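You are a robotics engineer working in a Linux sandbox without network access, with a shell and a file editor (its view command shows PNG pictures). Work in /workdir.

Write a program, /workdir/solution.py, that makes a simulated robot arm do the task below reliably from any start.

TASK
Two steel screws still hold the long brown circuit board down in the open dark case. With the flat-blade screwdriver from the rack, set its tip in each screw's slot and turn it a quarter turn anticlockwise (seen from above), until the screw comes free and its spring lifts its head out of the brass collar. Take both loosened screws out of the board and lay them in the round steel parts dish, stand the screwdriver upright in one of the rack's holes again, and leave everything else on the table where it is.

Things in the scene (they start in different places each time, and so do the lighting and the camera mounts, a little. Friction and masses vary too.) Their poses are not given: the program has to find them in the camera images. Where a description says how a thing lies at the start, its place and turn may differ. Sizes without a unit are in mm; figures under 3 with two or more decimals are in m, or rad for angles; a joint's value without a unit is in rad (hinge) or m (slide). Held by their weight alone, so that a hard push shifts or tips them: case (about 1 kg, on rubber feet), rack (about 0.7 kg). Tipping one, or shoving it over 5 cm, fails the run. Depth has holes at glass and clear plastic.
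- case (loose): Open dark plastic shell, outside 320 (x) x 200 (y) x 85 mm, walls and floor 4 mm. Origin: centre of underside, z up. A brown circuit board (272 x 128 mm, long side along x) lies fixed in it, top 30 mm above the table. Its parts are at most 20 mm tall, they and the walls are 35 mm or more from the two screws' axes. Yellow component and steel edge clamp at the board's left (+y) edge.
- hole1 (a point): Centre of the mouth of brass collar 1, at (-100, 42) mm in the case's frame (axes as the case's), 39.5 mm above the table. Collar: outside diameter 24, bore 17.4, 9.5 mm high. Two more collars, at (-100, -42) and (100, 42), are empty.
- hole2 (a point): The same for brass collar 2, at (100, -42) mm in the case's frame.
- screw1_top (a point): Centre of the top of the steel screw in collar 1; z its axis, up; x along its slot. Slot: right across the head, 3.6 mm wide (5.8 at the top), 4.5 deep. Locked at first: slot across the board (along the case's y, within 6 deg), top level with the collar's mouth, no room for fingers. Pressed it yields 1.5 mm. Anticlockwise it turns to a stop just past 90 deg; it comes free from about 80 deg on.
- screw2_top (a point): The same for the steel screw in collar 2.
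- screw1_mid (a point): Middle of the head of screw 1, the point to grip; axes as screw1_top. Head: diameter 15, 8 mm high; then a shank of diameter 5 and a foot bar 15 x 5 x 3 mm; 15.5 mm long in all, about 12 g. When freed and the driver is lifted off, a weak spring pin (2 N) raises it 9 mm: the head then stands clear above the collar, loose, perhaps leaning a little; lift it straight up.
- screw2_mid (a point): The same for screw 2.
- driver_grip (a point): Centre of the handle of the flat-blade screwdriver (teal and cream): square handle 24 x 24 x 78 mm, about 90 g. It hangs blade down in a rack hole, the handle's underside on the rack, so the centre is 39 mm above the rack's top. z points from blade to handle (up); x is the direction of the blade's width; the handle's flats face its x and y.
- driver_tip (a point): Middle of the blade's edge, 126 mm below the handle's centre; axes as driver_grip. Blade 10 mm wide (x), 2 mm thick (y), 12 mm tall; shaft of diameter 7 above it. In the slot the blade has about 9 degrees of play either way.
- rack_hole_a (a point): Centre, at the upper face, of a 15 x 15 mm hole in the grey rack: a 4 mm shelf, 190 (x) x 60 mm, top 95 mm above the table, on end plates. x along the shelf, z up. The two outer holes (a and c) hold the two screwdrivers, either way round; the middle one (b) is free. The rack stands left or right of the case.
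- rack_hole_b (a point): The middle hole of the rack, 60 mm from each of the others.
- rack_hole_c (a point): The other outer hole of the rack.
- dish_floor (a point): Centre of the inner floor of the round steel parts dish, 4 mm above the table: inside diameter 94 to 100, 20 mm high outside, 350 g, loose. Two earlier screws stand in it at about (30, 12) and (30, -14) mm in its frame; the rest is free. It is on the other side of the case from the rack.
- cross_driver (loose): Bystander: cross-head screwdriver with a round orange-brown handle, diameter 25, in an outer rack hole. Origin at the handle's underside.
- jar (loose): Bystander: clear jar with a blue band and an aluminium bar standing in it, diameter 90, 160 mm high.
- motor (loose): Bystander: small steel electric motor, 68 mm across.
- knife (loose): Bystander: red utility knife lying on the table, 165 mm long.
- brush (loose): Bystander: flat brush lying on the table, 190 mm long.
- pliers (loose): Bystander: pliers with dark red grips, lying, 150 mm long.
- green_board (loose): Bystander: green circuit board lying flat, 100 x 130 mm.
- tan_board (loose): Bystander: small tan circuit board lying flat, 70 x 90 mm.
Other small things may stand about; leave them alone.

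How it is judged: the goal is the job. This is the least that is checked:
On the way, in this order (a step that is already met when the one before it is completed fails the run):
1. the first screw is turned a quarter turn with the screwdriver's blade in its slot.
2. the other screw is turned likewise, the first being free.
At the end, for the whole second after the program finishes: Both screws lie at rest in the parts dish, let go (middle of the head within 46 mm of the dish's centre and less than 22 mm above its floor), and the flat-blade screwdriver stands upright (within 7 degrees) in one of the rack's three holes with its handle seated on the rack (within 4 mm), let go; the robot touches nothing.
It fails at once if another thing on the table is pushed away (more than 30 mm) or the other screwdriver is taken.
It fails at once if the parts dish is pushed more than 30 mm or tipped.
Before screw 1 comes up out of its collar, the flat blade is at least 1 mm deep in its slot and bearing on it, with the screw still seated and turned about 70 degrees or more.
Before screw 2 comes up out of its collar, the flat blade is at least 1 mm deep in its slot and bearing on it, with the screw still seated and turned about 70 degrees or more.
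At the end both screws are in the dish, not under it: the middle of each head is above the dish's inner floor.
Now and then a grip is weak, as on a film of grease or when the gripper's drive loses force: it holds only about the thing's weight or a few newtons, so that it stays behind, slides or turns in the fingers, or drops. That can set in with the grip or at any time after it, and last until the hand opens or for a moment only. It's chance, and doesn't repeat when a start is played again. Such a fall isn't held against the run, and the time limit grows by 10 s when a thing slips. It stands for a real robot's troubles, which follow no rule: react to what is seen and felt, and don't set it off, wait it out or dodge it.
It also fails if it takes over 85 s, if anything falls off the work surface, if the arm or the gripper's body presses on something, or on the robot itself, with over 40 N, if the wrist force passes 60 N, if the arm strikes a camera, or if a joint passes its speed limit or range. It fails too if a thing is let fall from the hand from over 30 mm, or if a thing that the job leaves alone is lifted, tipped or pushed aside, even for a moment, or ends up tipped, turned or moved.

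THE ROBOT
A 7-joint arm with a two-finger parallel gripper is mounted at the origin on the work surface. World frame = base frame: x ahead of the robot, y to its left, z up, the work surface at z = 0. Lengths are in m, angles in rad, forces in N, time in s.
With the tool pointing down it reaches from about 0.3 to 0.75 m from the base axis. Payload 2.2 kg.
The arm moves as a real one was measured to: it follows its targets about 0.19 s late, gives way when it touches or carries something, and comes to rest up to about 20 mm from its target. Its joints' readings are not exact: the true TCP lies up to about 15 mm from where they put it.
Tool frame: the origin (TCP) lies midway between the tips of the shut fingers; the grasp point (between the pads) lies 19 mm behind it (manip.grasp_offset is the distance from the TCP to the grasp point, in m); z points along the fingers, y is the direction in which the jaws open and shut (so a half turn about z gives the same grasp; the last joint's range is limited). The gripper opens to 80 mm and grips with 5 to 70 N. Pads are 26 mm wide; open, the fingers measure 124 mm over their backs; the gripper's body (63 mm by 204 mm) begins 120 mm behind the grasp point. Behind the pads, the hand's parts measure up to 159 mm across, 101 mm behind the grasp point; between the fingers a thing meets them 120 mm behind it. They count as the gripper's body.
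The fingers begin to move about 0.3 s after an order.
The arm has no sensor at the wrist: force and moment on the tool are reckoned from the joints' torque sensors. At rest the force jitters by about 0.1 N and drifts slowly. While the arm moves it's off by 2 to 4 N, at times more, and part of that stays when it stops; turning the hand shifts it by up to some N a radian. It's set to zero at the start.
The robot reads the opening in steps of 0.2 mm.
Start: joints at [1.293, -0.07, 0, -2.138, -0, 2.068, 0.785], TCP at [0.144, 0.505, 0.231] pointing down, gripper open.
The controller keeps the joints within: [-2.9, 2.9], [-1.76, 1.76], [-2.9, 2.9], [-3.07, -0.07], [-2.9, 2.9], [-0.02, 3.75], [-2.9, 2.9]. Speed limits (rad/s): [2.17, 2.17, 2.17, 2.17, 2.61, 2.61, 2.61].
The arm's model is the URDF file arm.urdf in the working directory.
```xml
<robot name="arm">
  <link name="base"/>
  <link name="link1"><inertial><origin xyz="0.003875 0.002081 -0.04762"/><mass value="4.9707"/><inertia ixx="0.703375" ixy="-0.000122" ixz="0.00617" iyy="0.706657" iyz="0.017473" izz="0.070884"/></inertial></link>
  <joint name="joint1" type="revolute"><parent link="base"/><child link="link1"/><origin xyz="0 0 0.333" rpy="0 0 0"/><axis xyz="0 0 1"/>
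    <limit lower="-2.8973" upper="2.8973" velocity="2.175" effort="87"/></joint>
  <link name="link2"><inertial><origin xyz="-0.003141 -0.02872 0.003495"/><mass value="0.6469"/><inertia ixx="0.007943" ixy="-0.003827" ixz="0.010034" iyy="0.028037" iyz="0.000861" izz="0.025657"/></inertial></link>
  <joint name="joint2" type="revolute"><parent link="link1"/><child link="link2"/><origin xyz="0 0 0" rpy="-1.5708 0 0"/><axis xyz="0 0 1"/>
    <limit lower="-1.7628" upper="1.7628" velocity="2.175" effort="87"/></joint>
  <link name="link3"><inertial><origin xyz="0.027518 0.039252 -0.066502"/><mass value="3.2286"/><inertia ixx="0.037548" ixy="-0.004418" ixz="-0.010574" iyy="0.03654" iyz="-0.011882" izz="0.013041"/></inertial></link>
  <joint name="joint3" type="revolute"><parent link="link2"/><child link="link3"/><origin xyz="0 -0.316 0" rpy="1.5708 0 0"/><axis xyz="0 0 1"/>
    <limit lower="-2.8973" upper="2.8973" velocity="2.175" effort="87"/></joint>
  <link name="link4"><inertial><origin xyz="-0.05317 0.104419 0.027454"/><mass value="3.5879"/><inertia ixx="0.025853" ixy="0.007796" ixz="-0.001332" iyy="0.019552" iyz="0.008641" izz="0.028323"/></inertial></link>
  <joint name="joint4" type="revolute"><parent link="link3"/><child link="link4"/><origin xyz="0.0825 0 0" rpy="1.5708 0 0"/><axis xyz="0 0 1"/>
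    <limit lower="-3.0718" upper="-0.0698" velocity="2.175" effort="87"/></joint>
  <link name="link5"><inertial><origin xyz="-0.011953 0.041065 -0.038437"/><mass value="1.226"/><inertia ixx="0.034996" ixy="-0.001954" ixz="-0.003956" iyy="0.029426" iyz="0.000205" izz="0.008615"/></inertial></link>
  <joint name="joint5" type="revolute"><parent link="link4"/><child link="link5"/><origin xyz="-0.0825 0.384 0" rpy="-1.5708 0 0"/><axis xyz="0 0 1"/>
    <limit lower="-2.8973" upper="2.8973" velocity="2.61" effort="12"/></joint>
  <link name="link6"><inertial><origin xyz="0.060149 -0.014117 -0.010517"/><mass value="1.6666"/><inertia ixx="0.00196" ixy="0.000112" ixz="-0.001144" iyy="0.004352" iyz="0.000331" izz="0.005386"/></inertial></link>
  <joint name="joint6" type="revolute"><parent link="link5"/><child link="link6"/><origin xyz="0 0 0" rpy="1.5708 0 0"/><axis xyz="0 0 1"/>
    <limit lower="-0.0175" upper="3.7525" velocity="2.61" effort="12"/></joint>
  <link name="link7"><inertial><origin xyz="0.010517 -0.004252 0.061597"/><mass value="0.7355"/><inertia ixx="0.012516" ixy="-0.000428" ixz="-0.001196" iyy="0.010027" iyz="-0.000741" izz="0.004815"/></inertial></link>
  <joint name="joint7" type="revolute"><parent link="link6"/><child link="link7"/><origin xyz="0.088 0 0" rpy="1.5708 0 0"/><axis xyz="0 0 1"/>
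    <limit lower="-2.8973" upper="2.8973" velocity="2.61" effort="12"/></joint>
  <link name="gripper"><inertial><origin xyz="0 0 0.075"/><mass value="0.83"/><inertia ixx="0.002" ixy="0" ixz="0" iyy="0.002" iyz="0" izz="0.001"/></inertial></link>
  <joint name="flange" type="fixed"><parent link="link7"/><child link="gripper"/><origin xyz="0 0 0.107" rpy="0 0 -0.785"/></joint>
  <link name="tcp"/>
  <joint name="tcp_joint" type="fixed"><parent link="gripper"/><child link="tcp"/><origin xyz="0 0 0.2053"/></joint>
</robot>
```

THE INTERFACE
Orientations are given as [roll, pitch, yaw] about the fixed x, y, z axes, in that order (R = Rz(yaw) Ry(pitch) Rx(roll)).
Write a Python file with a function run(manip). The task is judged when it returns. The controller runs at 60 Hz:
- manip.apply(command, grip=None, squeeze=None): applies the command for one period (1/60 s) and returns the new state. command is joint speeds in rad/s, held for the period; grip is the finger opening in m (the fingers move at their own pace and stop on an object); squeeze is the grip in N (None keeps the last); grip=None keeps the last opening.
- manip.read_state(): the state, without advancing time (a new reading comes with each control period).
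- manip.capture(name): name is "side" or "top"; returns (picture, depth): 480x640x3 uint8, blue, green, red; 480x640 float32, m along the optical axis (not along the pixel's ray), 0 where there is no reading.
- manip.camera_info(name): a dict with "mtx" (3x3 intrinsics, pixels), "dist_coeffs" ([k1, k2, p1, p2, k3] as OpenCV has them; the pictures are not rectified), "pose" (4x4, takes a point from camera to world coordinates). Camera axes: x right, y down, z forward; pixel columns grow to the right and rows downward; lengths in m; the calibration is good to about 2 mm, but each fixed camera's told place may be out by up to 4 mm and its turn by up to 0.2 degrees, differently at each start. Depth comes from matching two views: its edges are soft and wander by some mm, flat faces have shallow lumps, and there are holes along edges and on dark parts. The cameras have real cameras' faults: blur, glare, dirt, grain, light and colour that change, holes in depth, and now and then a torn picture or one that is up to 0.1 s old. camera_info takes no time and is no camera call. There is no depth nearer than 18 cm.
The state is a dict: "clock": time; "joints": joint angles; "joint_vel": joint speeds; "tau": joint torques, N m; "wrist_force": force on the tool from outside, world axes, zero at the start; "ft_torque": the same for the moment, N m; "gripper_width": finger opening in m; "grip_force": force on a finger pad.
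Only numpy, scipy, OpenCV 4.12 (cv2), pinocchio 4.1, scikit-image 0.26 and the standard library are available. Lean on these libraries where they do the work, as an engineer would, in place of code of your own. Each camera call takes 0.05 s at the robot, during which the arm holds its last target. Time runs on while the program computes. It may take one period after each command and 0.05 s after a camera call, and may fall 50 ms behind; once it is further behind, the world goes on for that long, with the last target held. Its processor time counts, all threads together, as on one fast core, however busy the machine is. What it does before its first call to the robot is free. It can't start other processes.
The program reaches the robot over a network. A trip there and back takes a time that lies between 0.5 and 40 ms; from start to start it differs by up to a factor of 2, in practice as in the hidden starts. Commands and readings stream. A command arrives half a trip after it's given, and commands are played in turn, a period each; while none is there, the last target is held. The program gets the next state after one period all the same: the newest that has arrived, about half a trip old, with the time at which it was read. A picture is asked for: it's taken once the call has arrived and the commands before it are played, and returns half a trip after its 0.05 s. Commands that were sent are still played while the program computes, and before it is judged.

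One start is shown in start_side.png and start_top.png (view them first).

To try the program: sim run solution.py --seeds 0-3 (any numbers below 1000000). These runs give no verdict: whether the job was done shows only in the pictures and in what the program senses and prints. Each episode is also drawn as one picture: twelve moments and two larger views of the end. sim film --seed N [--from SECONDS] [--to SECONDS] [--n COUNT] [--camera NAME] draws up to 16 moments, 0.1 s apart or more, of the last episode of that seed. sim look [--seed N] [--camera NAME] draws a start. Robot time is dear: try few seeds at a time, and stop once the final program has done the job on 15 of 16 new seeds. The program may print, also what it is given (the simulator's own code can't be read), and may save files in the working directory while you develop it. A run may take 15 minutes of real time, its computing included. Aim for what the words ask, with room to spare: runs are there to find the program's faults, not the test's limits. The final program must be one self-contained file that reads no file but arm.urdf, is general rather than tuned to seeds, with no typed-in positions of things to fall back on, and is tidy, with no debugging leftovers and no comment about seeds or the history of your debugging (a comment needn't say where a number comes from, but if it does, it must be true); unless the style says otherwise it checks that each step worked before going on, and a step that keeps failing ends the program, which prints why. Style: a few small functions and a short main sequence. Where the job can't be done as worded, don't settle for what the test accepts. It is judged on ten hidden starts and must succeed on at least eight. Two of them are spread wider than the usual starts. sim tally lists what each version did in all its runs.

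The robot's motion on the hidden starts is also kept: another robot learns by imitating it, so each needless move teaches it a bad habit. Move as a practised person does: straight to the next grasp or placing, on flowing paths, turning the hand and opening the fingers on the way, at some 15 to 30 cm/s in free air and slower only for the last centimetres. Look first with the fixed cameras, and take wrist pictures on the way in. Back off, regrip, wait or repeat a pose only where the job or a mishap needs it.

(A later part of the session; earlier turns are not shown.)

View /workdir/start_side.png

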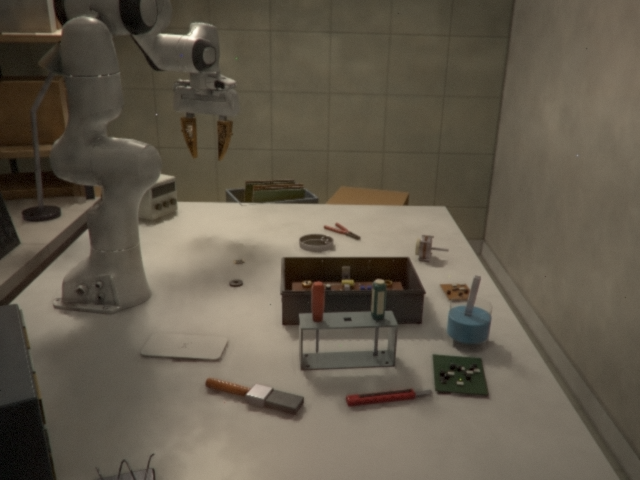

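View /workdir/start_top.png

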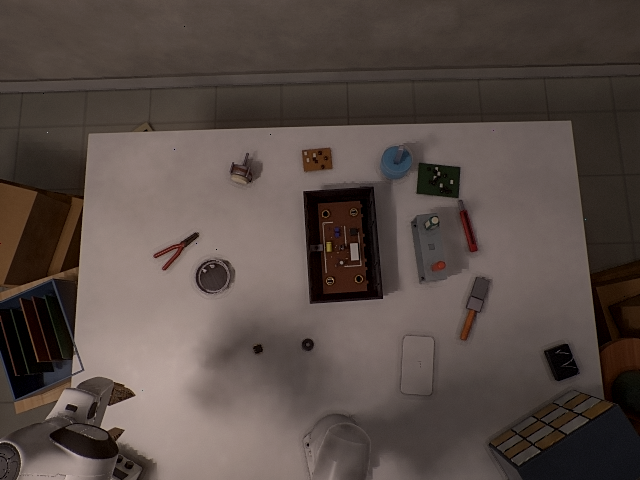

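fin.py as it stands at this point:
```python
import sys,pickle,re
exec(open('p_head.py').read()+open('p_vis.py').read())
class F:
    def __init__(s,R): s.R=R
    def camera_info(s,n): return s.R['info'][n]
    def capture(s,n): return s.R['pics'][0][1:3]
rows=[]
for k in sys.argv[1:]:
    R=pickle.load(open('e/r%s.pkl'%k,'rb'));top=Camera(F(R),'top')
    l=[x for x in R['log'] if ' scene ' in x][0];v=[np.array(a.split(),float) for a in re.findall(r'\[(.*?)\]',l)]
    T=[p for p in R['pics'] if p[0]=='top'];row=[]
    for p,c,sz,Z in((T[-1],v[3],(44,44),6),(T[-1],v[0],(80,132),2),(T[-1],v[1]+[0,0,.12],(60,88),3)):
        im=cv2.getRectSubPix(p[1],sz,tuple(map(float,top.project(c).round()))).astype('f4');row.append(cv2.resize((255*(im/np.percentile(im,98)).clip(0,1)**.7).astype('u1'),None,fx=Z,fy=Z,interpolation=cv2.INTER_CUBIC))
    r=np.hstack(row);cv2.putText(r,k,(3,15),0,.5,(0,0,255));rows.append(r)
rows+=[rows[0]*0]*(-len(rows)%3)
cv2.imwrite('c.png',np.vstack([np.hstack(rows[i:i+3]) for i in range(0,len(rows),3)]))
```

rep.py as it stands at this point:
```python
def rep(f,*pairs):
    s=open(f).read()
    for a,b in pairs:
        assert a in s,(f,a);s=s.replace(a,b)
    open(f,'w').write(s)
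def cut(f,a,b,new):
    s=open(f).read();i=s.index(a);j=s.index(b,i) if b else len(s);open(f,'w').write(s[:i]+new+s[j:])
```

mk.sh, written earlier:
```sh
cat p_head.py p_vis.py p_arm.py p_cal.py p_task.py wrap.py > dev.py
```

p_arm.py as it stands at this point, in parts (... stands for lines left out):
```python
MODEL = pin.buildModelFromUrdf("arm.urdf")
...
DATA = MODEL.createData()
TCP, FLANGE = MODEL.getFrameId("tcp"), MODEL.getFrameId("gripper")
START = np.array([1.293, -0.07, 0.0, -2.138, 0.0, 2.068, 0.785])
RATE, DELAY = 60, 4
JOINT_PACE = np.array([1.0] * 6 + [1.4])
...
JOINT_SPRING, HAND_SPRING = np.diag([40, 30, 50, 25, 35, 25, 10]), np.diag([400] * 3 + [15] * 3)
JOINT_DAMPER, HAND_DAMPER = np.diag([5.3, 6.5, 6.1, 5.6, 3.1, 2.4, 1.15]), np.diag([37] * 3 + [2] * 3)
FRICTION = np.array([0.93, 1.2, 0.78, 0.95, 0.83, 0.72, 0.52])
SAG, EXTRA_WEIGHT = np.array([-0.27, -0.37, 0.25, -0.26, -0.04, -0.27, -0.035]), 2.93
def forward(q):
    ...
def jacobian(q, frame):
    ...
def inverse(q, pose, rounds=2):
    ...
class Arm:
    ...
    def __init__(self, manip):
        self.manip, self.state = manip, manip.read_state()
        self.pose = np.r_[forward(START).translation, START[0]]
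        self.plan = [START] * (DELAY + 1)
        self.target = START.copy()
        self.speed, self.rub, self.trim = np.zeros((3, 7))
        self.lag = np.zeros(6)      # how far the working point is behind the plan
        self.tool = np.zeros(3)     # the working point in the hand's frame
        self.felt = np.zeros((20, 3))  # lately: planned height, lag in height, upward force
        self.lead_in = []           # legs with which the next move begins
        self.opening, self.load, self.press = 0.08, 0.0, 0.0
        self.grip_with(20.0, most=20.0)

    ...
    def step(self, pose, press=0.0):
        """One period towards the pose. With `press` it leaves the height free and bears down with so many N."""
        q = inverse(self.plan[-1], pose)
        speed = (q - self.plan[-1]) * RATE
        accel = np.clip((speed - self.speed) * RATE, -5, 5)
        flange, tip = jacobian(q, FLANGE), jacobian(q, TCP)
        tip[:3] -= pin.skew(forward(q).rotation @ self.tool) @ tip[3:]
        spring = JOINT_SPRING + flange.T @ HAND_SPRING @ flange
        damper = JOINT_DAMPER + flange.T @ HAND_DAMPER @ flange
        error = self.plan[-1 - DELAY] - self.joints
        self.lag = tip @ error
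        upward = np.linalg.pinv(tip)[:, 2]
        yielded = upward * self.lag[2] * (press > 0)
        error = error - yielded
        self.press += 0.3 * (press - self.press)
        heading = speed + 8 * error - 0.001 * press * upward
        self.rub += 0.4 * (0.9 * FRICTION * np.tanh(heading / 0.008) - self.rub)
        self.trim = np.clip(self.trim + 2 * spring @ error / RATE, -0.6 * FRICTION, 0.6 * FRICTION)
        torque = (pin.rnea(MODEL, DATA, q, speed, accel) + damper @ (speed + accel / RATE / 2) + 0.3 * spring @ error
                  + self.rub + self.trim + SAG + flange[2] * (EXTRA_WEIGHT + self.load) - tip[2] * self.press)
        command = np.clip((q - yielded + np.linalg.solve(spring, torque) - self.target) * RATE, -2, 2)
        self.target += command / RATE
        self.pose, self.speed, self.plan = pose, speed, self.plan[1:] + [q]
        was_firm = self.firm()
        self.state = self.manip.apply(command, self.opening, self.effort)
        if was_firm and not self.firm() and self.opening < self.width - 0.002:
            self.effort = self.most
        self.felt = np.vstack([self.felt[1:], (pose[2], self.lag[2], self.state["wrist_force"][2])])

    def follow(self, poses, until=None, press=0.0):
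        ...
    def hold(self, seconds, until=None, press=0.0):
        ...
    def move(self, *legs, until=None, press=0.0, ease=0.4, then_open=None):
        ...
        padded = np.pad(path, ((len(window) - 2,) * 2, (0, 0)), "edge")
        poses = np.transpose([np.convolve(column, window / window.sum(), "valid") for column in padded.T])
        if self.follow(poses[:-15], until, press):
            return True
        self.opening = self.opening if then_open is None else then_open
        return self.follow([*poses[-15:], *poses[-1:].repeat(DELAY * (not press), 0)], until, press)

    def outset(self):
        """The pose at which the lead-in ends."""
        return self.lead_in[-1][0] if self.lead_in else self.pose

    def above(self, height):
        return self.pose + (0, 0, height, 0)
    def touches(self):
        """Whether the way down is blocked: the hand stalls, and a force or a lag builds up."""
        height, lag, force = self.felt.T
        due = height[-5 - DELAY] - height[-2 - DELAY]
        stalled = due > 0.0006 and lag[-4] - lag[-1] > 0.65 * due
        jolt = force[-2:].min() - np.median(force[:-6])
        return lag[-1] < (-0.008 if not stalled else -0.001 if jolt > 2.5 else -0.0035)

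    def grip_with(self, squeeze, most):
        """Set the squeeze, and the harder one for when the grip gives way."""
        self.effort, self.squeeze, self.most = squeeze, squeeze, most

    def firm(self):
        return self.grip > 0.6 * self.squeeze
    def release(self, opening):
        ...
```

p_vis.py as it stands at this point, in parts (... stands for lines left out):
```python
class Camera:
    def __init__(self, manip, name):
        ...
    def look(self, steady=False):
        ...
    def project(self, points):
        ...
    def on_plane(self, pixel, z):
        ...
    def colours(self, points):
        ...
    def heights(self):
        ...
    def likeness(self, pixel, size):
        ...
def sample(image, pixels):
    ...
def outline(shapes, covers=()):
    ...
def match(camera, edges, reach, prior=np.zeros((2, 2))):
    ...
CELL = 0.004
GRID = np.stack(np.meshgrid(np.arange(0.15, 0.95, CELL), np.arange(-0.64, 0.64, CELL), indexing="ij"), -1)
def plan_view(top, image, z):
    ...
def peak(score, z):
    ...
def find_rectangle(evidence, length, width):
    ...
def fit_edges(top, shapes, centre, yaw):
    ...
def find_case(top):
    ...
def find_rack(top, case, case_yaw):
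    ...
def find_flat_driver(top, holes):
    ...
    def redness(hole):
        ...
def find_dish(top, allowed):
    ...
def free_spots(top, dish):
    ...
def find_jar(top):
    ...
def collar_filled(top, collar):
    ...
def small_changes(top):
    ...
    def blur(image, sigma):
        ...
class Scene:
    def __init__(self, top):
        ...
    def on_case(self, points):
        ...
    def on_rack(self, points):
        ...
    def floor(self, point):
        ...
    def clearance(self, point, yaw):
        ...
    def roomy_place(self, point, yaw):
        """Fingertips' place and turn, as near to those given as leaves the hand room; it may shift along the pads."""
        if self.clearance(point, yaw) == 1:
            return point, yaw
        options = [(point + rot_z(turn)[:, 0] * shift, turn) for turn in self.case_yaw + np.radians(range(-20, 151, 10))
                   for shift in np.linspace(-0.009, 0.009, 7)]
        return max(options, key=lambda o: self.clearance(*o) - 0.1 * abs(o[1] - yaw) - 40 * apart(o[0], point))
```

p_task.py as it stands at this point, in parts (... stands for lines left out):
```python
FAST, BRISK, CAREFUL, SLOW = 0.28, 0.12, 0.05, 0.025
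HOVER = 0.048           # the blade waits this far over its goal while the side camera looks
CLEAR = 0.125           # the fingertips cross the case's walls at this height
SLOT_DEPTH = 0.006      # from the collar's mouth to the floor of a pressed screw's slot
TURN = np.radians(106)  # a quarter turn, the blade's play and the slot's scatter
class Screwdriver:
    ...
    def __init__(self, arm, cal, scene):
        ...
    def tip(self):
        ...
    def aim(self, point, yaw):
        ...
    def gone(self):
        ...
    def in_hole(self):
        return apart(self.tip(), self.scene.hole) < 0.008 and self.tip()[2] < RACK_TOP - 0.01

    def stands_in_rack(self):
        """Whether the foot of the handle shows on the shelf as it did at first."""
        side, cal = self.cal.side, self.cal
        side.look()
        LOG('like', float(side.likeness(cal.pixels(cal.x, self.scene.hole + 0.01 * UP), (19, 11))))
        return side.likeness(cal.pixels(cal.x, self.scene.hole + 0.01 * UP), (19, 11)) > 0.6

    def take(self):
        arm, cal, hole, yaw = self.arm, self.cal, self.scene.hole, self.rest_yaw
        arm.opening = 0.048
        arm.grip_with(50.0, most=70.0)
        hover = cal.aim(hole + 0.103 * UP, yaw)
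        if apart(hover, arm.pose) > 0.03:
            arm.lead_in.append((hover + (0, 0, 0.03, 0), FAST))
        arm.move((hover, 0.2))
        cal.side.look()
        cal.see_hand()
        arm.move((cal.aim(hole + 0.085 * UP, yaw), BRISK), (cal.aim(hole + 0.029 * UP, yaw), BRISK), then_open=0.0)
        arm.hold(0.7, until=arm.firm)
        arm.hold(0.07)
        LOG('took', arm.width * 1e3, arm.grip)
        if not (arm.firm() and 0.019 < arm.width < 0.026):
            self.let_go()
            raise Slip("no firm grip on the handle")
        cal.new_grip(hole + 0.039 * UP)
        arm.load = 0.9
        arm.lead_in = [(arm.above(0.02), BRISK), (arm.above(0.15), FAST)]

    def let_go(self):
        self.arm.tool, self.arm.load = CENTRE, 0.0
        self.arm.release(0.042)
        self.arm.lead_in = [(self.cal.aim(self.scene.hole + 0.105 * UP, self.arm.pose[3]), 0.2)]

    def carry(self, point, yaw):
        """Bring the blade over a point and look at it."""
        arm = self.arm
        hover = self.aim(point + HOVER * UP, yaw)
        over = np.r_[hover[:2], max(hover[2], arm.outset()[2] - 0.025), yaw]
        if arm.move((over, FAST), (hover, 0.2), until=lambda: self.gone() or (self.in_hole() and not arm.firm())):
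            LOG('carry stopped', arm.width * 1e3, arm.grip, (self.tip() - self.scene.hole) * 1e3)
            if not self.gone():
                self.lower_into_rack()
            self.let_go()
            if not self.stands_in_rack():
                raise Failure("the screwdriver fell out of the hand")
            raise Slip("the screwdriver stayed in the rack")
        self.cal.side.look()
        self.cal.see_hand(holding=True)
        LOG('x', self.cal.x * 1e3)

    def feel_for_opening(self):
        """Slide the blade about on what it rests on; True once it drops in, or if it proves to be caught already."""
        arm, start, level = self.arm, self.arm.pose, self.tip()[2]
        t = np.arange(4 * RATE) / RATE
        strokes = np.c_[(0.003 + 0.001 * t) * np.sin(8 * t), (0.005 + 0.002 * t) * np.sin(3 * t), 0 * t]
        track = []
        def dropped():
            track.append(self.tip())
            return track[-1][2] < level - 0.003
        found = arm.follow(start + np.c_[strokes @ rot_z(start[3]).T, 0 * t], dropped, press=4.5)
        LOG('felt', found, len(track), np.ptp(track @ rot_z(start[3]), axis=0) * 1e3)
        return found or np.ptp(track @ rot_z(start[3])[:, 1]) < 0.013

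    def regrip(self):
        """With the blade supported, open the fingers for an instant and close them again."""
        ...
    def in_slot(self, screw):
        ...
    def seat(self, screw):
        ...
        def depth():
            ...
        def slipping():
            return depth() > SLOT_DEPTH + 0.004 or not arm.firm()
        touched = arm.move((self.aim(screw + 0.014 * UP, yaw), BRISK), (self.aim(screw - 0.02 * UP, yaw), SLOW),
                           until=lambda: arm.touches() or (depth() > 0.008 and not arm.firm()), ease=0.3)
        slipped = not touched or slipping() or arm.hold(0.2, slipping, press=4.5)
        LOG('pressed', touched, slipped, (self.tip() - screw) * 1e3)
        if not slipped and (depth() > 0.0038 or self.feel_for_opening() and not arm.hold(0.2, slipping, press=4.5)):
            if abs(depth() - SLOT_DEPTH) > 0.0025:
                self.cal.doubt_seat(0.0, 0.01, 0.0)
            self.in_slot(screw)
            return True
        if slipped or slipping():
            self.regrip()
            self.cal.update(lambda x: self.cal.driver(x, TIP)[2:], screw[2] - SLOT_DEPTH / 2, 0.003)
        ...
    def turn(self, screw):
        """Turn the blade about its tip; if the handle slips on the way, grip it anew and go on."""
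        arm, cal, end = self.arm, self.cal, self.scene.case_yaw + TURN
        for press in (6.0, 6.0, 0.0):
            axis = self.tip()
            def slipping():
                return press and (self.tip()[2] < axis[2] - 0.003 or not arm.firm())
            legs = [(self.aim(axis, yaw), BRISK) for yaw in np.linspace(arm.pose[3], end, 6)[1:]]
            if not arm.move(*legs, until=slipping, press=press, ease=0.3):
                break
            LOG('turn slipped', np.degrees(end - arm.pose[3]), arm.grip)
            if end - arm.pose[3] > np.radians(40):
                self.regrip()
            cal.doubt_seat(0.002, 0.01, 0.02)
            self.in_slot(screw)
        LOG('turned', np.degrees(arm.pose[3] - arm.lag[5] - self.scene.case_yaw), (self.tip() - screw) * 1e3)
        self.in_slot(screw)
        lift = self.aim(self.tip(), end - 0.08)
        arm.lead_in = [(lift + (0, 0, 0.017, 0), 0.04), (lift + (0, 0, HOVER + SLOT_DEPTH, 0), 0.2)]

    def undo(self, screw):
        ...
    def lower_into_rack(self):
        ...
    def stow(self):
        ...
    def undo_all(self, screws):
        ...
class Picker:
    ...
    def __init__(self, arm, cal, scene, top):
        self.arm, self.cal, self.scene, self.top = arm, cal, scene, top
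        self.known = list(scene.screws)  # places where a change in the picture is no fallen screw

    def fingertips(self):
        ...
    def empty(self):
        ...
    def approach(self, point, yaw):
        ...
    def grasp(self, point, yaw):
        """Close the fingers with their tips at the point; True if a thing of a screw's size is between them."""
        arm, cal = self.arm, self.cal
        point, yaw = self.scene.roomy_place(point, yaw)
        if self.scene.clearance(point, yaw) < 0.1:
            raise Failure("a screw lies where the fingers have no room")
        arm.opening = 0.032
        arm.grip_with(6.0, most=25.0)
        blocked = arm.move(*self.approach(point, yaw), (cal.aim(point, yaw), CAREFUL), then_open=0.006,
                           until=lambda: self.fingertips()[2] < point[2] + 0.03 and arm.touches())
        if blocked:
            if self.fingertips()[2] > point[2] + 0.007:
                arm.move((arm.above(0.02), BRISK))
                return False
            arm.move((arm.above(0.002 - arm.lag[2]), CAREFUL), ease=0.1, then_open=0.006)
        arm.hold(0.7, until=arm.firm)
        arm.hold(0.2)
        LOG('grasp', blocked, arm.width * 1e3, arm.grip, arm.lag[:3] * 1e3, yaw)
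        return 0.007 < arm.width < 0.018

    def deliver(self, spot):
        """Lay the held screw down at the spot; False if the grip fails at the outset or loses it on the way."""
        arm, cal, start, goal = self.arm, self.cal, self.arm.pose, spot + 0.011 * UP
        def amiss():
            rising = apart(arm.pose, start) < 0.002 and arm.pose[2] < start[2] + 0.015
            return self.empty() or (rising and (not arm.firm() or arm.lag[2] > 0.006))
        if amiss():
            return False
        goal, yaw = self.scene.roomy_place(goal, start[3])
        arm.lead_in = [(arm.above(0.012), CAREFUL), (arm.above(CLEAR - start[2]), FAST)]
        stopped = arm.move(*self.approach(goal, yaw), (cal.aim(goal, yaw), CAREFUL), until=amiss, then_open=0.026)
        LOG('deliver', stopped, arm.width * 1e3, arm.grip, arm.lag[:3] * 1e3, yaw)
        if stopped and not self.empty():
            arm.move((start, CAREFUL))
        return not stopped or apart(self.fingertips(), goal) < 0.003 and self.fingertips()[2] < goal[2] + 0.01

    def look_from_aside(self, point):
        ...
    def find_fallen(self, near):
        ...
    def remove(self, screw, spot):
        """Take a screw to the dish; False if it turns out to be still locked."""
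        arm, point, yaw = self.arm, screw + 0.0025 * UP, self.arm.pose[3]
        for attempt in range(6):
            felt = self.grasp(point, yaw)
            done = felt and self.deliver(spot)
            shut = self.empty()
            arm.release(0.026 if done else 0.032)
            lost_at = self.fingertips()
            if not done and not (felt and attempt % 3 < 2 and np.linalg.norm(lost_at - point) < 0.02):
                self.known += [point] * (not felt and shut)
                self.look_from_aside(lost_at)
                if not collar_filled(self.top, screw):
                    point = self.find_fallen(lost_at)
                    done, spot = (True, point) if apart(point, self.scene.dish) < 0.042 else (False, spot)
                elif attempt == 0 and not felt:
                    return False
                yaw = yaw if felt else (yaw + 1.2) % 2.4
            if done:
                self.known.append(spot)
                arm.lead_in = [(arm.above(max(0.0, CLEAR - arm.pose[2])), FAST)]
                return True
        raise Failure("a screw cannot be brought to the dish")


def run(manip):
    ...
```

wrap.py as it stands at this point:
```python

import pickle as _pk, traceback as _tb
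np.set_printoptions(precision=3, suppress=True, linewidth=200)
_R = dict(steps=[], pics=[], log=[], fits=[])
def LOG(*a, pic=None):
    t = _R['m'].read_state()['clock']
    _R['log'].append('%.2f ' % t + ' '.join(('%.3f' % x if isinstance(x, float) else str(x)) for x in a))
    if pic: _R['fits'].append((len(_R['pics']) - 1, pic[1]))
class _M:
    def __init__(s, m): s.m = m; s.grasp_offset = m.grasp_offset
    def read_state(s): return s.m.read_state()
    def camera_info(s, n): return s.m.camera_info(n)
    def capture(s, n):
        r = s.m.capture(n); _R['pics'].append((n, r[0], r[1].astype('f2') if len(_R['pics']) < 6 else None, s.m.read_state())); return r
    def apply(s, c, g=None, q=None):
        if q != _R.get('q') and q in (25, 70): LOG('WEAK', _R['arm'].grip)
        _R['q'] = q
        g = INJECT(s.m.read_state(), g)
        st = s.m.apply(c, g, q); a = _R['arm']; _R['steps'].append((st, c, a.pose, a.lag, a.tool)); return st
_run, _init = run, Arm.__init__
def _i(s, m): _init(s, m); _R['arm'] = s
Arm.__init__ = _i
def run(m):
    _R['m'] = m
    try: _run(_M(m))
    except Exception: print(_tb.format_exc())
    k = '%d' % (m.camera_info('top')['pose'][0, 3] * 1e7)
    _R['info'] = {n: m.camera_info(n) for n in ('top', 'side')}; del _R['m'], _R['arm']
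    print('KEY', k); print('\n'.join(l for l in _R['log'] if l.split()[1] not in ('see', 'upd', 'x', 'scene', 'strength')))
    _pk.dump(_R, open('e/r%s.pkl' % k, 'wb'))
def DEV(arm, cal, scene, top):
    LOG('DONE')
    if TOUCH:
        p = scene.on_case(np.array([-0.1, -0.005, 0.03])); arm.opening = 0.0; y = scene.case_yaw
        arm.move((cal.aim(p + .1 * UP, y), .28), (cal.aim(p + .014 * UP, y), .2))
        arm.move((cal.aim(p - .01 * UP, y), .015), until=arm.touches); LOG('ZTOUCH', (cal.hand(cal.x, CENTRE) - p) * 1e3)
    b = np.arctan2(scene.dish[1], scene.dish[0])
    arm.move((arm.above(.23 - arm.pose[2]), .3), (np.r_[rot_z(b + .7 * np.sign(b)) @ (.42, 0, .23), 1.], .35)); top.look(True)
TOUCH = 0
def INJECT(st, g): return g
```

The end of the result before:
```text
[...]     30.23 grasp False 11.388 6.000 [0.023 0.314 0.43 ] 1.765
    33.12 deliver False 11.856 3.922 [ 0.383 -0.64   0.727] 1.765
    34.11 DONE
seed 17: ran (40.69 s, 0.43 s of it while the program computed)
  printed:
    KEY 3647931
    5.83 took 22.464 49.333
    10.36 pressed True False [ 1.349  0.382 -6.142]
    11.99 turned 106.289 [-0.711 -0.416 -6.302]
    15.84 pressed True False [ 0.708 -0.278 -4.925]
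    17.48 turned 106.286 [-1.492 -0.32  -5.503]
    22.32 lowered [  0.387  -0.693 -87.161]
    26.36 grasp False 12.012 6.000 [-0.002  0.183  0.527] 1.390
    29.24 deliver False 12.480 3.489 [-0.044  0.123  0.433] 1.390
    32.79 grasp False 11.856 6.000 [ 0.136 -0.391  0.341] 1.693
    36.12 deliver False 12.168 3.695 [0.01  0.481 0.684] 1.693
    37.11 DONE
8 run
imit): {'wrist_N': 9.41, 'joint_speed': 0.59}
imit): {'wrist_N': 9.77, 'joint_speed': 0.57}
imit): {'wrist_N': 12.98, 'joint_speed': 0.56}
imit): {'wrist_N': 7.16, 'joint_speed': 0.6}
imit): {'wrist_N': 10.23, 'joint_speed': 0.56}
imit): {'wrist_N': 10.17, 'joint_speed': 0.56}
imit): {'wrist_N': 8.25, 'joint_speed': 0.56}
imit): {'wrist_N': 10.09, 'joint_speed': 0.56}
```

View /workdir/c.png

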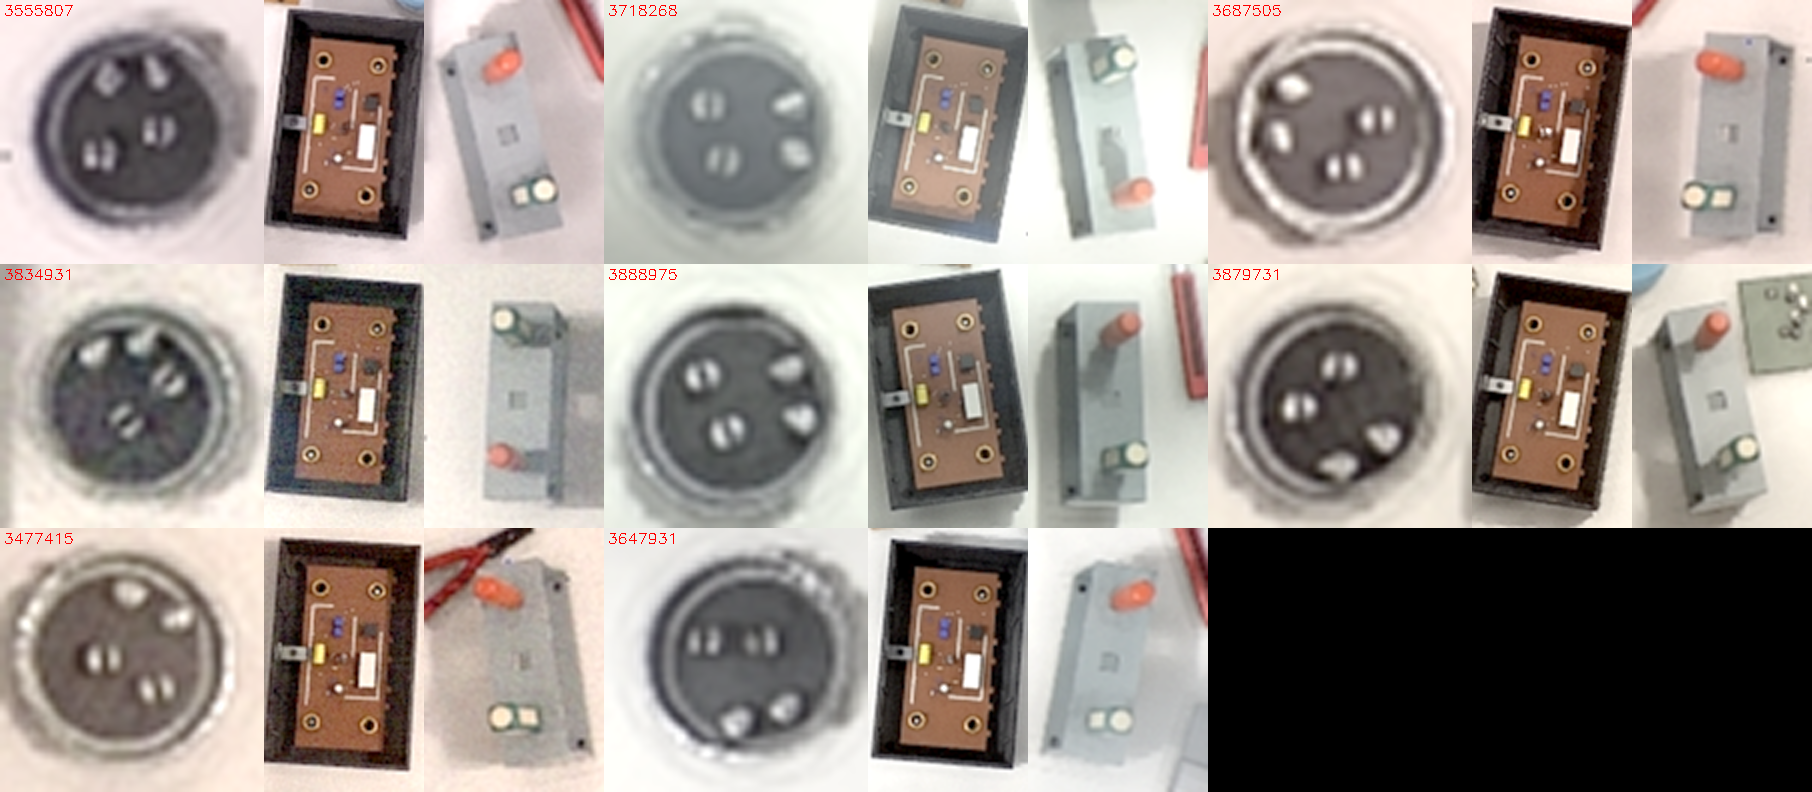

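```bash
cd /workdir; python - <<'E'
import pickle
R=pickle.load(open('e/r3687505.pkl','rb'))
print([(round(s[0]['clock'],2),round(s[0]['grip_force'],2),round(s[0]['gripper_width']*1e3,1)) for s in R['steps'] if 23.35<s[0]['clock']<23.85][::2])
E
cat > inj2.py <<'E'
_I = dict(on=None, done=False)
_MODE = {3555807: 'lift', 3718268: 'slide', 3687505: 'turn', 3834931: 'miss', 3888975: 'stow', 3879731: 'behind', 3477415: 'rackmiss', 3647931: 'late'}
def _mode(): return _MODE[int(_R['m'].camera_info('top')['pose'][0, 3] * 1e7)]
def _t(w, n=0):
    L = [float(l.split()[0]) for l in _R['log'] if l.split()[1] == w]
    return L[n] if len(L) > n else 1e9
def INJECT(st, g):
    t, m = st['clock'], _mode()
    if m in ('miss', 'rackmiss') or _I['done']: return g
    t0, w, dur = dict(lift=(_t('took') - .0, .024, 99), behind=(_t('took') + .1, .026, .5), slide=(_t('took') + 1.3, .0246, .07), turn=(_t('pressed') + .2, .0239, 99), late=(_t('pressed', 1) + .8, .0239, 99), stow=(_t('turned', 1) + 1, .0239, 99))[m]
    if t < t0: return g
    if g > .03 or t > t0 + dur: _I['done'] = True; return g
    return w
_sh = Calibration.see_hand
def _see(s, holding=False):
    _sh(s, holding); _I['n'] = _I.get('n', 0) + holding
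    if holding and _mode() == 'miss' and _I['n'] <= 2: s.x[BASE] += (.003, .007, 0) if _I['n'] == 1 else (-.004, -.006, 0)
    if holding and _mode() == 'rackmiss' and _I['n'] == 3: s.x[BASE] += (.006, .003, 0)
Calibration.see_hand = _see
_rm = Picker.remove
def _stop(s, a, b):
    s.arm.move(); s.look_from_aside(s.scene.rack); raise Failure('test over')
Picker.remove = _stop
E
cat dev.py inj2.py > dev2.py; sim run dev2.py --seeds 10-17 > out.txt; grep -v "drawn" out.txt | sed 's/(forces.*limit)//';  python fin.py $(grep KEY out.txt | awk '{print $2}')
```

View /workdir/c.png

```text
[(23.36, 6.0, 11.9), (23.39, 4.63, 10.9), (23.43, 1.43, 12.6), (23.46, 1.05, 12.9), (23.49, 0.96, 13.1), (23.52, 0.93, 13.1), (23.56, 0.92, 13.1), (23.59, 0.92, 13.1), (23.62, 0.92, 13.1), (23.66, 0.92, 13.1), (23.69, 0.92, 13.1), (23.73, 0.92, 13.1), (23.76, 0.19, 14.2), (23.79, 0.0, 16.5), (23.82, 0.0, 19.3)]
seed 10: ran (31.44 s, 0.38 s of it while the program computed)
  peaks : {'wrist_N': 9.23, 'joint_speed': 0.56}
  printed:
    Stopped: test over
    KEY 3555807
    5.83 took 21.840 49.991
    6.15 carry stopped 22.464 25.513 [ -0.033  -0.185 -82.863]
    6.15 WEAK 25.513
    6.35 lowered [  0.83   -0.824 -64.432]
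    6.88 like 0.927
    6.88 slip the screwdriver stayed in the rack
    9.21 took 21.840 49.991
    13.93 pressed True False [ 1.021  0.396 -6.058]
    15.56 turned 106.266 [-0.62  -0.206 -6.374]
    19.43 pressed True False [ 0.478 -0.235 -4.95 ]
    21.06 turned 106.296 [-1.167 -0.054 -5.508]
    25.82 lowered [  0.848  -0.737 -87.191]
    25.88 like 0.943
seed 11: ran (28.97 s, 0.4 s of it while the program computed)
  peaks : {'wrist_N': 11.29, 'joint_speed': 0.56}
  printed:
    Stopped: test over
    KEY 3718268
    6.21 took 21.996 49.844
    7.84 WEAK 24.444
    11.04 pressed True False [ 1.014  0.451 -6.8  ]
    12.68 turned 106.306 [-0.94  -0.459 -6.7  ]
    16.54 pressed True False [ 0.366 -0.094 -5.794]
    18.18 turned 106.298 [-0.96  -0.252 -5.96 ]
    22.89 lowered [  0.634  -0.39  -86.853]
    22.94 like 0.972
seed 12: ran (26.42 s, 0.39 s of it while the program computed)
  peaks : {'wrist_N': 10.86, 'joint_speed': 0.56}
  printed:
    Stopped: test over
    KEY 3687505
    3.70 took 22.620 48.772
    7.65 pressed True False [ 1.136  0.206 -6.721]
    8.18 turn slipped 76.188 25.782
    8.18 regrip 23.244 25.782
    8.18 WEAK 25.782
    8.85 regripped 21.996 69.475
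    10.15 turned 106.147 [-1.52  -1.075 -8.107]
    13.90 pressed True False [ 0.425  0.21  -6.042]
    15.53 turned 106.257 [-2.08  -1.091 -6.158]
    20.65 lowered [  0.173  -0.102 -87.082]
    20.70 like 0.946
seed 13: ran (26.81 s, 0.4 s of it while the program computed)
  peaks : {'wrist_N': 8.13, 'joint_speed': 0.55}
  printed:
    Stopped: test over
    KEY 3834931
    4.70 took 21.684 49.945
    8.50 pressed True False [ 0.585 -0.265 -0.842]
    8.85 felt True 21 [1.046 3.135 3.22 ]
    10.68 turned 106.347 [ 1.578  4.668 -6.349]
    14.67 pressed True False [ 0.017  0.305 -5.876]
    16.30 turned 106.216 [-3.373 -1.598 -6.01 ]
    21.03 lowered [  0.608  -0.183 -86.994]
    21.08 like 0.982
seed 14: ran (28.44 s, 0.38 s of it while the program computed)
  peaks : {'wrist_N': 10.23, 'joint_speed': 0.56}
  printed:
    Stopped: test over
    KEY 3888975
    5.95 took 21.996 49.829
    10.47 pressed True False [ 1.134  0.485 -6.517]
    12.10 turned 106.274 [-0.77  -0.303 -6.657]
    16.02 pressed True False [ 0.405 -0.233 -5.391]
    17.66 turned 106.255 [-2.291 -0.782 -5.769]
    18.99 WEAK 24.052
    22.56 lowered [  0.748  -0.67  -87.462]
    22.61 like 0.955
seed 15: ran (35.99 s, 0.4 s of it while the program computed)
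  peaks : {'wrist_N': 6.96, 'joint_speed': 0.56}
  printed:
    Stopped: test over
    KEY 3879731
    5.92 took 22.308 49.702
    6.35 carry stopped 22.932 22.315 [ -0.025  -0.236 -66.521]
    6.35 WEAK 22.315
    6.48 lowered [  0.905  -0.704 -37.405]
    7.00 like 0.990
    7.00 slip the screwdriver stayed in the rack
    9.19 took 21.840 49.999
    9.32 carry stopped 22.308 27.920 [ -0.328   0.004 -87.001]
    9.32 WEAK 27.920
    10.11 lowered [  0.09   -0.184 -96.353]
    10.66 like 0.885
    10.66 slip the screwdriver stayed in the rack
    13.07 took 21.684 49.998
    17.88 pressed True False [-0.507 -0.063 -5.028]
    19.51 turned 106.298 [-0.103 -0.988 -6.851]
    23.31 pressed True False [ 0.915  0.16  -6.006]
    24.94 turned 106.278 [-0.635 -0.493 -6.131]
    29.84 lowered [  0.458  -0.116 -87.104]
    29.89 like 0.982
seed 16: ran (26.67 s, 0.39 s of it while the program computed)
  peaks : {'wrist_N': 8.57, 'joint_speed': 0.56}
  printed:
    Stopped: test over
    KEY 3477415
    3.83 took 22.152 49.836
    7.90 pressed True False [ 1.48  -0.066 -6.478]
    9.53 turned 106.326 [-1.181  0.115 -6.471]
    13.38 pressed True False [ 0.78   0.203 -5.557]
    15.02 turned 106.323 [-0.275  0.282 -5.798]
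    18.95 lowered [ 0.482  0.559 -1.138]
    19.13 felt True 11 [1.123 1.465 3.244]
    20.75 lowered [  0.09    0.288 -87.02 ]
    20.80 like 0.902
seed 17: ran (28.36 s, 0.38 s of it while the program computed)
  peaks : {'wrist_N': 10.23, 'joint_speed': 0.56}
  printed:
    Stopped: test over
    KEY 3647931
    5.79 took 22.464 49.333
    10.32 pressed True False [ 1.329  0.371 -6.147]
    11.96 turned 106.290 [-0.758 -0.425 -6.304]
    15.81 pressed True False [ 0.724 -0.196 -4.914]
    16.94 turn slipped 28.488 23.442
    16.94 WEAK 23.442
    16.96 turn slipped 28.488 14.125
    17.74 turned 105.655 [-0.439  0.248 -5.454]
    22.66 lowered [ -0.116   0.282 -87.947]
    22.71 like 0.972
8 run
```

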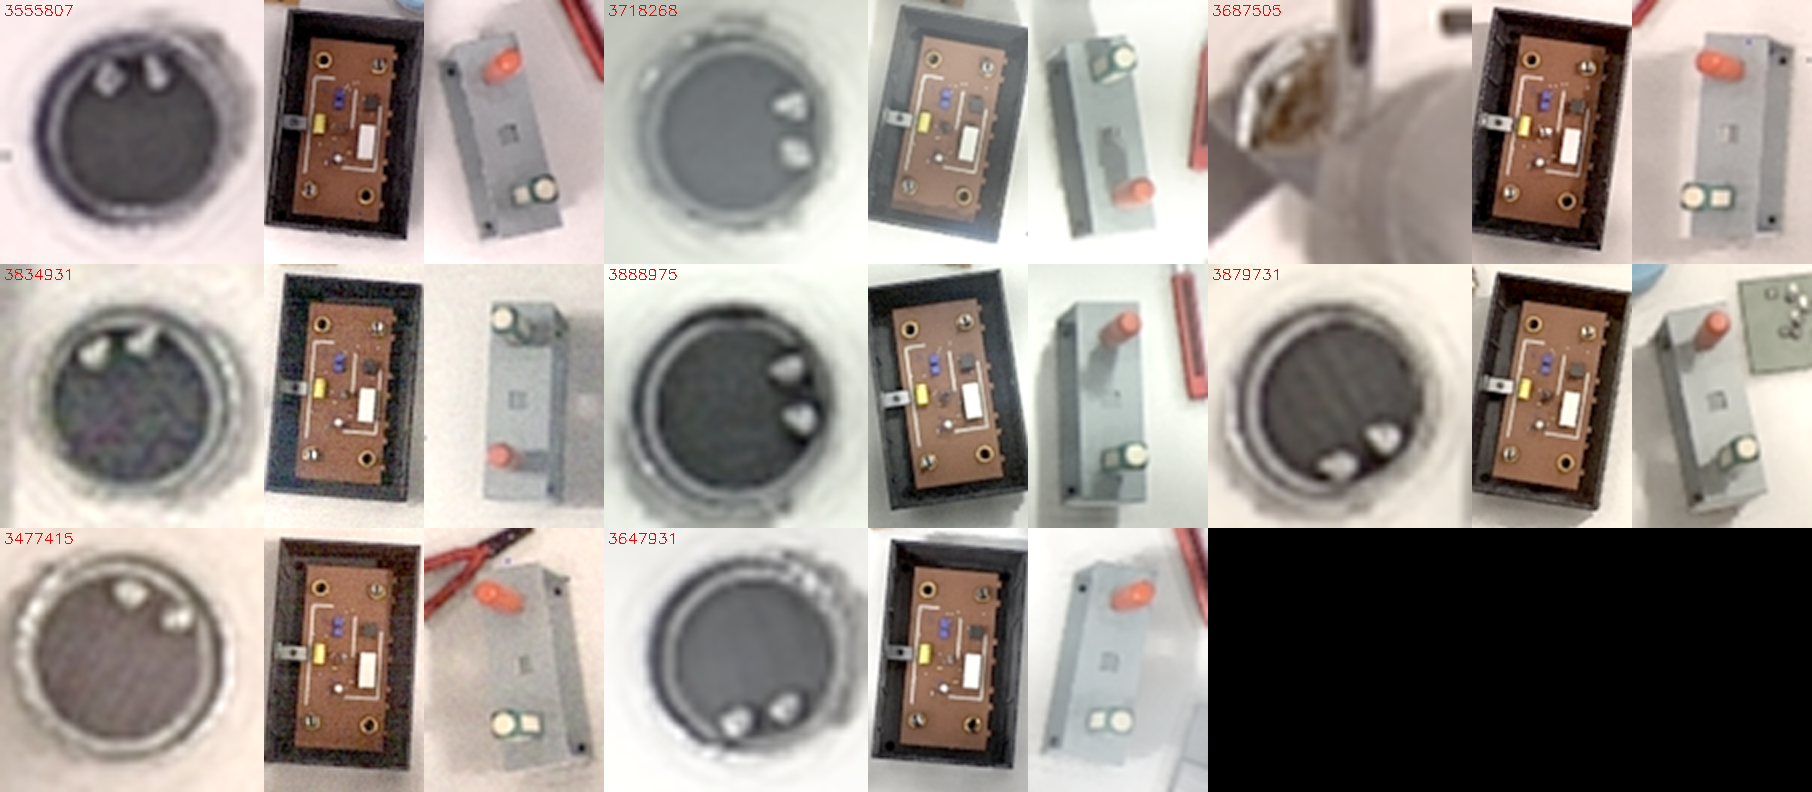

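```bash
cd /workdir; python - <<'E'
from rep import *
rep('p_arm.py',("        self.opening, self.load, self.press = 0.08, 0.0, 0.0\n        self.grip_with(20.0, most=20.0)\n","        self.opening, self.squeeze, self.load, self.press = 0.08, 20.0, 0.0, 0.0\n"),
("""        was_firm = self.firm()
        self.state = self.manip.apply(command, self.opening, self.effort)
        if was_firm and not self.firm() and self.opening < self.width - 0.002:
            self.effort = self.most
""","        self.state = self.manip.apply(command, self.opening, self.squeeze)\n"),
("        self.pose, self.speed, self.plan = pose, speed, self.plan[1:] + [q]\n","        self.pose, self.stride, self.speed, self.plan = pose, pose - self.pose, speed, self.plan[1:] + [q]\n"),
("        self.plan = [START]","        self.stride = np.zeros(4)\n        self.plan = [START]"),
("    def outset(self):",'''    def brake(self):
        """Come smoothly to rest after a move was cut short in free air."""
        self.follow(self.pose + np.cumsum(np.linspace(1, 0, 12))[:, None] * self.stride)
        self.hold(0.2)

    def outset(self):'''))
cut('p_arm.py',"    def grip_with","    def firm","")
rep('p_vis.py',("""        options = [(point + rot_z(turn)[:, 0] * shift, turn) for turn in self.case_yaw + np.radians(range(-20, 151, 10))
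                   for shift in np.linspace(-0.009, 0.009, 7)]
""","""        turns = [turn for turn in self.case_yaw + np.radians(range(-90, 220, 10)) if -0.6 < turn < 2.55]
        options = [(point + rot_z(turn)[:, 0] * shift, turn) for turn in turns for shift in np.linspace(-0.009, 0.009, 7)]
"""))
rep('p_task.py',("        arm.opening = 0.032\n        arm.grip_with(6.0, most=25.0)\n","        arm.opening, arm.squeeze = 0.032, 6.0\n"),
("np.radians(40)","np.radians(30)"),("SLOT_DEPTH + 0.004","SLOT_DEPTH + 0.0025"),("screw[2] - SLOT_DEPTH / 2, 0.003","screw[2] - 0.0025, 0.003"))
cut('p_task.py',"    def take(self)","        arm.hold(0.7, until=arm.firm)",'''    def hover_over_handle(self):
        """Swing round the base to above the handle, and look at the fingers there."""
        arm, cal = self.arm, self.cal
        hover = cal.aim(self.scene.hole + 0.103 * UP, self.rest_yaw)
        over = hover + (0, 0, 0.03, 0)
        middle = (arm.outset() + over) / 2
        middle[:2] *= max(1.0, 0.36 / np.hypot(*middle[:2]))
        arm.move((middle, FAST), (over, FAST), (hover, 0.2))
        cal.side.look()
        cal.see_hand()
        arm.lead_in = [(cal.aim(self.scene.hole + 0.085 * UP, self.rest_yaw), BRISK)]

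    def take(self):
        arm, cal, hole = self.arm, self.cal, self.scene.hole
        arm.opening, arm.squeeze = 0.044, 50.0
        if apart(cal.hand(cal.x, CENTRE), hole) > 0.015:
            self.hover_over_handle()
        else:
            arm.lead_in = []
        arm.move((cal.aim(hole + 0.029 * UP, self.rest_yaw), BRISK), then_open=0.0)
''')
cut('p_task.py',"    def carry(self","    def feel_for",'''    def carry(self, point, yaw):
        """Bring the blade over a point and look at it."""
        arm, hover, firm = self.arm, self.aim(point + HOVER * UP, yaw), []
        def amiss():
            firm.append(arm.firm())
            return self.gone() or (self.in_hole() and not arm.firm())
        over = np.r_[hover[:2], max(hover[2], arm.outset()[2] - 0.025), yaw]
        if arm.move((over, FAST), (hover, 0.2), until=amiss):
            self.leave_in_rack()
        if not all(firm):
            self.cal.doubt_seat(0.002, 0.01, 0.02)
        self.cal.side.look()
        self.cal.see_hand(holding=True)
        LOG('x', self.cal.x * 1e3)

    def leave_in_rack(self):
        """The grip has failed: set the screwdriver down if it is still in its hole."""
        self.arm.brake()
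        LOG('carry stopped', self.arm.width * 1e3, self.arm.grip, (self.tip() - self.scene.hole) * 1e3)
        if not self.gone():
            self.lower_into_rack()
        if not self.stands_in_rack():
            raise Failure("the screwdriver fell out of the hand")
        self.let_go()
        raise Slip("the screwdriver keeps slipping out of the grip")

''')
rep('p_task.py',("self.arm.release(0.042)","self.arm.release(0.044)"),("self.tip()[2] < RACK_TOP - 0.01","self.tip()[2] < RACK_TOP - 0.025"),
("""        if stopped and not self.empty():
            arm.move((start, CAREFUL))
        return not stopped or apart(self.fingertips(), goal) < 0.003 and self.fingertips()[2] < goal[2] + 0.01
""","""        self.left_at = self.fingertips()
        if np.linalg.norm(self.left_at - spot) < 0.025 or not stopped:
            return True
        arm.brake()
        if not self.empty():
            arm.move((start, CAREFUL))
        return False
"""),("            lost_at = self.fingertips()\n",""),("lost_at","self.left_at"),
("        arm.opening, arm.squeeze = 0.032, 6.0\n","        arm.opening, arm.squeeze, self.left_at = 0.032, 6.0, point\n"),
("no fallen screw\n","no fallen screw\n        self.left_at = None              # where the fingers last had the screw, or tried for it\n"))
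rep('wrap.py',("        if q != _R.get('q') and q in (25, 70): LOG('WEAK', _R['arm'].grip)\n        _R['q'] = q\n","        a = _R['arm']; f = a.firm() and a.opening < .01\n        if _R.get('q', 0) > 0 and not a.firm() and a.opening < .01: LOG('WEAK', a.grip)\n        _R['q'] = f\n"))
E
sh mk.sh; cat > lk.py <<'E'
import sys,pickle,re,glob
exec(open('p_head.py').read()+open('p_vis.py').read())
def LOG(*a): pass
class F:
    def __init__(s,R): s.R=R
    def camera_info(s,n): return s.R['info'][n]
    def capture(s,n): return s.R['pics'][4][1:3]
for f in sorted(glob.glob('e/r*.pkl')):
    R=pickle.load(open(f,'rb'));side=Camera(F(R),'side')
    l=[x for x in R['log'] if ' scene ' in x][0];h=np.array(re.findall(r'\[(.*?)\]',l)[2].split(),float);o=[]
    for p in R['pics'][6:]:
        if p[0]=='side':
            side.image=np.float32(p[1]);o.append('%.2f/%.2f'%(side.likeness(side.project(h+.01*UP),(19,11)),side.likeness(side.project(h+.012*UP),(15,9))))
    print(h[1],*o)
E
python lk.py
sed -i "s/3718268: 'slide'/3718268: 'bigslide'/; s/slide=(_t('took') + 1.3, .0246, .07)/bigslide=(_t('took') + 1.3, .0262, .065)/" inj2.py; cat dev.py inj2.py > dev2.py; sim run dev2.py --seeds 10,11,15 > out.txt; grep -v "drawn" out.txt | sed 's/(forces.*limit)//'; sim tally | tail -8
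```

```text
-0.192 1.00/1.00 -0.03/-0.04 0.29/0.35 -0.04/-0.05 0.99/0.99
0.364 0.97/0.97 0.76/0.81 0.72/0.74 0.76/0.77 0.91/0.91
-0.298 0.97/0.96 0.96/0.94 0.97/0.95 0.63/0.68 0.64/0.69 0.66/0.69 0.96/0.95
0.29 0.99/0.99 0.40/0.47 0.40/0.48 0.40/0.48 0.97/0.97
0.406 1.00/1.00 1.00/1.00 0.39/0.41 0.38/0.41 0.56/0.54 0.54/0.62 0.98/0.98
0.331 1.00/1.00 1.00/1.00 0.87/0.86 0.43/0.37 0.70/0.66 0.42/0.40 0.99/0.99
-0.371 1.00/1.00 0.56/0.41 0.57/0.43 0.56/0.42 0.97/0.95
-0.33 1.00/1.00 0.98/0.98 0.58/0.47 0.57/0.47 0.68/0.53 0.98/0.93 0.98/0.94
0.312 1.00/1.00 0.36/0.43 0.36/0.41 0.37/0.43 0.97/0.99
-0.289 1.00/1.00 0.45/0.43 0.50/0.49 0.48/0.46 0.98/0.98
0.4 0.99/0.99 0.50/0.54 0.77/0.76 0.76/0.76 0.94/0.95
-0.335 0.99/0.99 0.59/0.61 0.60/0.63 0.58/0.61 0.99/1.00
0.312 1.00/1.00 0.38/0.39 0.40/0.37 0.39/0.36 0.98/0.99
-0.28 0.99/0.99 0.99/0.98 0.57/0.49 0.56/0.49 0.64/0.54 0.99/0.98 0.99/0.98
0.242 1.00/1.00 0.60/0.59 0.61/0.60 0.62/0.60 0.99/0.99
-0.231 1.00/1.00 0.99/1.00 0.50/0.41 0.48/0.34 0.53/0.42 0.96/0.93 0.80/0.89
-0.262 0.99/1.00 0.99/0.99 0.99/0.99 0.87/0.96 0.99/0.98 0.67/0.67 0.68/0.66 0.69/0.70 0.98/0.98
-0.303 1.00/1.00 0.15/0.11 0.17/0.10 0.15/0.11 0.95/0.95
seed 10: ran (31.81 s, 0.37 s of it while the program computed)
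  peaks : {'wrist_N': 8.23, 'joint_speed': 0.56}
  printed:
    Stopped: test over
    KEY 3555807
    5.82 took 21.840 49.991
    6.15 WEAK 25.672
    6.55 carry stopped 24.024 0.120 [  0.859  -0.896 -53.567]
    8.08 lowered [  0.108  -0.29  -97.004]
    8.13 like 0.820
    8.65 slip the screwdriver keeps slipping out of the grip
    9.52 took 21.840 49.999
    14.26 pressed True False [ 1.095  0.384 -6.115]
    15.89 turned 106.272 [-0.591 -0.22  -6.363]
    19.76 pressed True False [ 0.442 -0.268 -4.969]
    21.39 turned 106.301 [-0.907 -0.125 -5.505]
    26.16 lowered [  0.825  -0.703 -87.241]
    26.21 like 0.959
seed 11: ran (29.6 s, 0.38 s of it while the program computed)
  peaks : {'wrist_N': 6.68, 'joint_speed': 0.56}
  printed:
    Stopped: test over
    KEY 3718268
    6.17 took 21.996 49.837
    7.80 WEAK 24.489
    10.18 pressed True False [ 1.261  0.686 12.19 ]
    11.55 felt True 82 [ 5.322 10.907  3.405]
    13.38 turned 106.344 [-1.261 -4.295 -6.026]
    17.23 pressed True False [ 0.935  0.167 -5.208]
    18.87 turned 106.306 [-0.303  0.551 -5.697]
    23.57 lowered [  1.005  -0.82  -86.733]
    23.62 like 0.992
seed 15: ran (9.62 s, 0.34 s of it while the program computed)
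  peaks : {'wrist_N': 18.27, 'joint_speed': 0.38}
  printed:
    Stopped: the fingers do not come free
    KEY 3879731
    5.89 took 22.308 49.707
    6.31 WEAK 22.259
    6.71 carry stopped 26.052 0.000 [  1.028  -0.753 -28.664]
    7.08 lowered [  5.201  -2.397 -37.138]
    7.12 like 0.982
3 run
version 6, dev.py: 4 runs, on seeds 1-4; peak wrist force 13 N, highest fall 1 mm, largest shift of a thing to be left alone 7 mm
version 7, dev.py: 4 runs, on seeds 5-8; peak wrist force 50 N, highest fall 29 mm, largest shift of a thing to be left alone 4 mm
version 8, dev1.py: 4 runs, on seeds 6-9; peak wrist force 18 N, highest fall 80 mm, largest shift of a thing to be left alone 0 mm
version 9, dev1.py: 3 runs, on seeds 6-8; peak wrist force 11 N, highest fall 80 mm, largest shift of a thing to be left alone 0 mm
version 10, dev.py: 8 runs, on seeds 10-17; peak wrist force 13 N, highest fall 0 mm, largest shift of a thing to be left alone 0 mm
version 11, dev2.py: 8 runs, on seeds 10-17; peak wrist force 11 N, highest fall 22 mm, largest shift of a thing to be left alone 4 mm
version 12, dev2.py: 3 runs, on seeds 10-11,15; peak wrist force 18 N, highest fall 21 mm, largest shift of a thing to be left alone 0 mm
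The program as it stands hasn't run.
```

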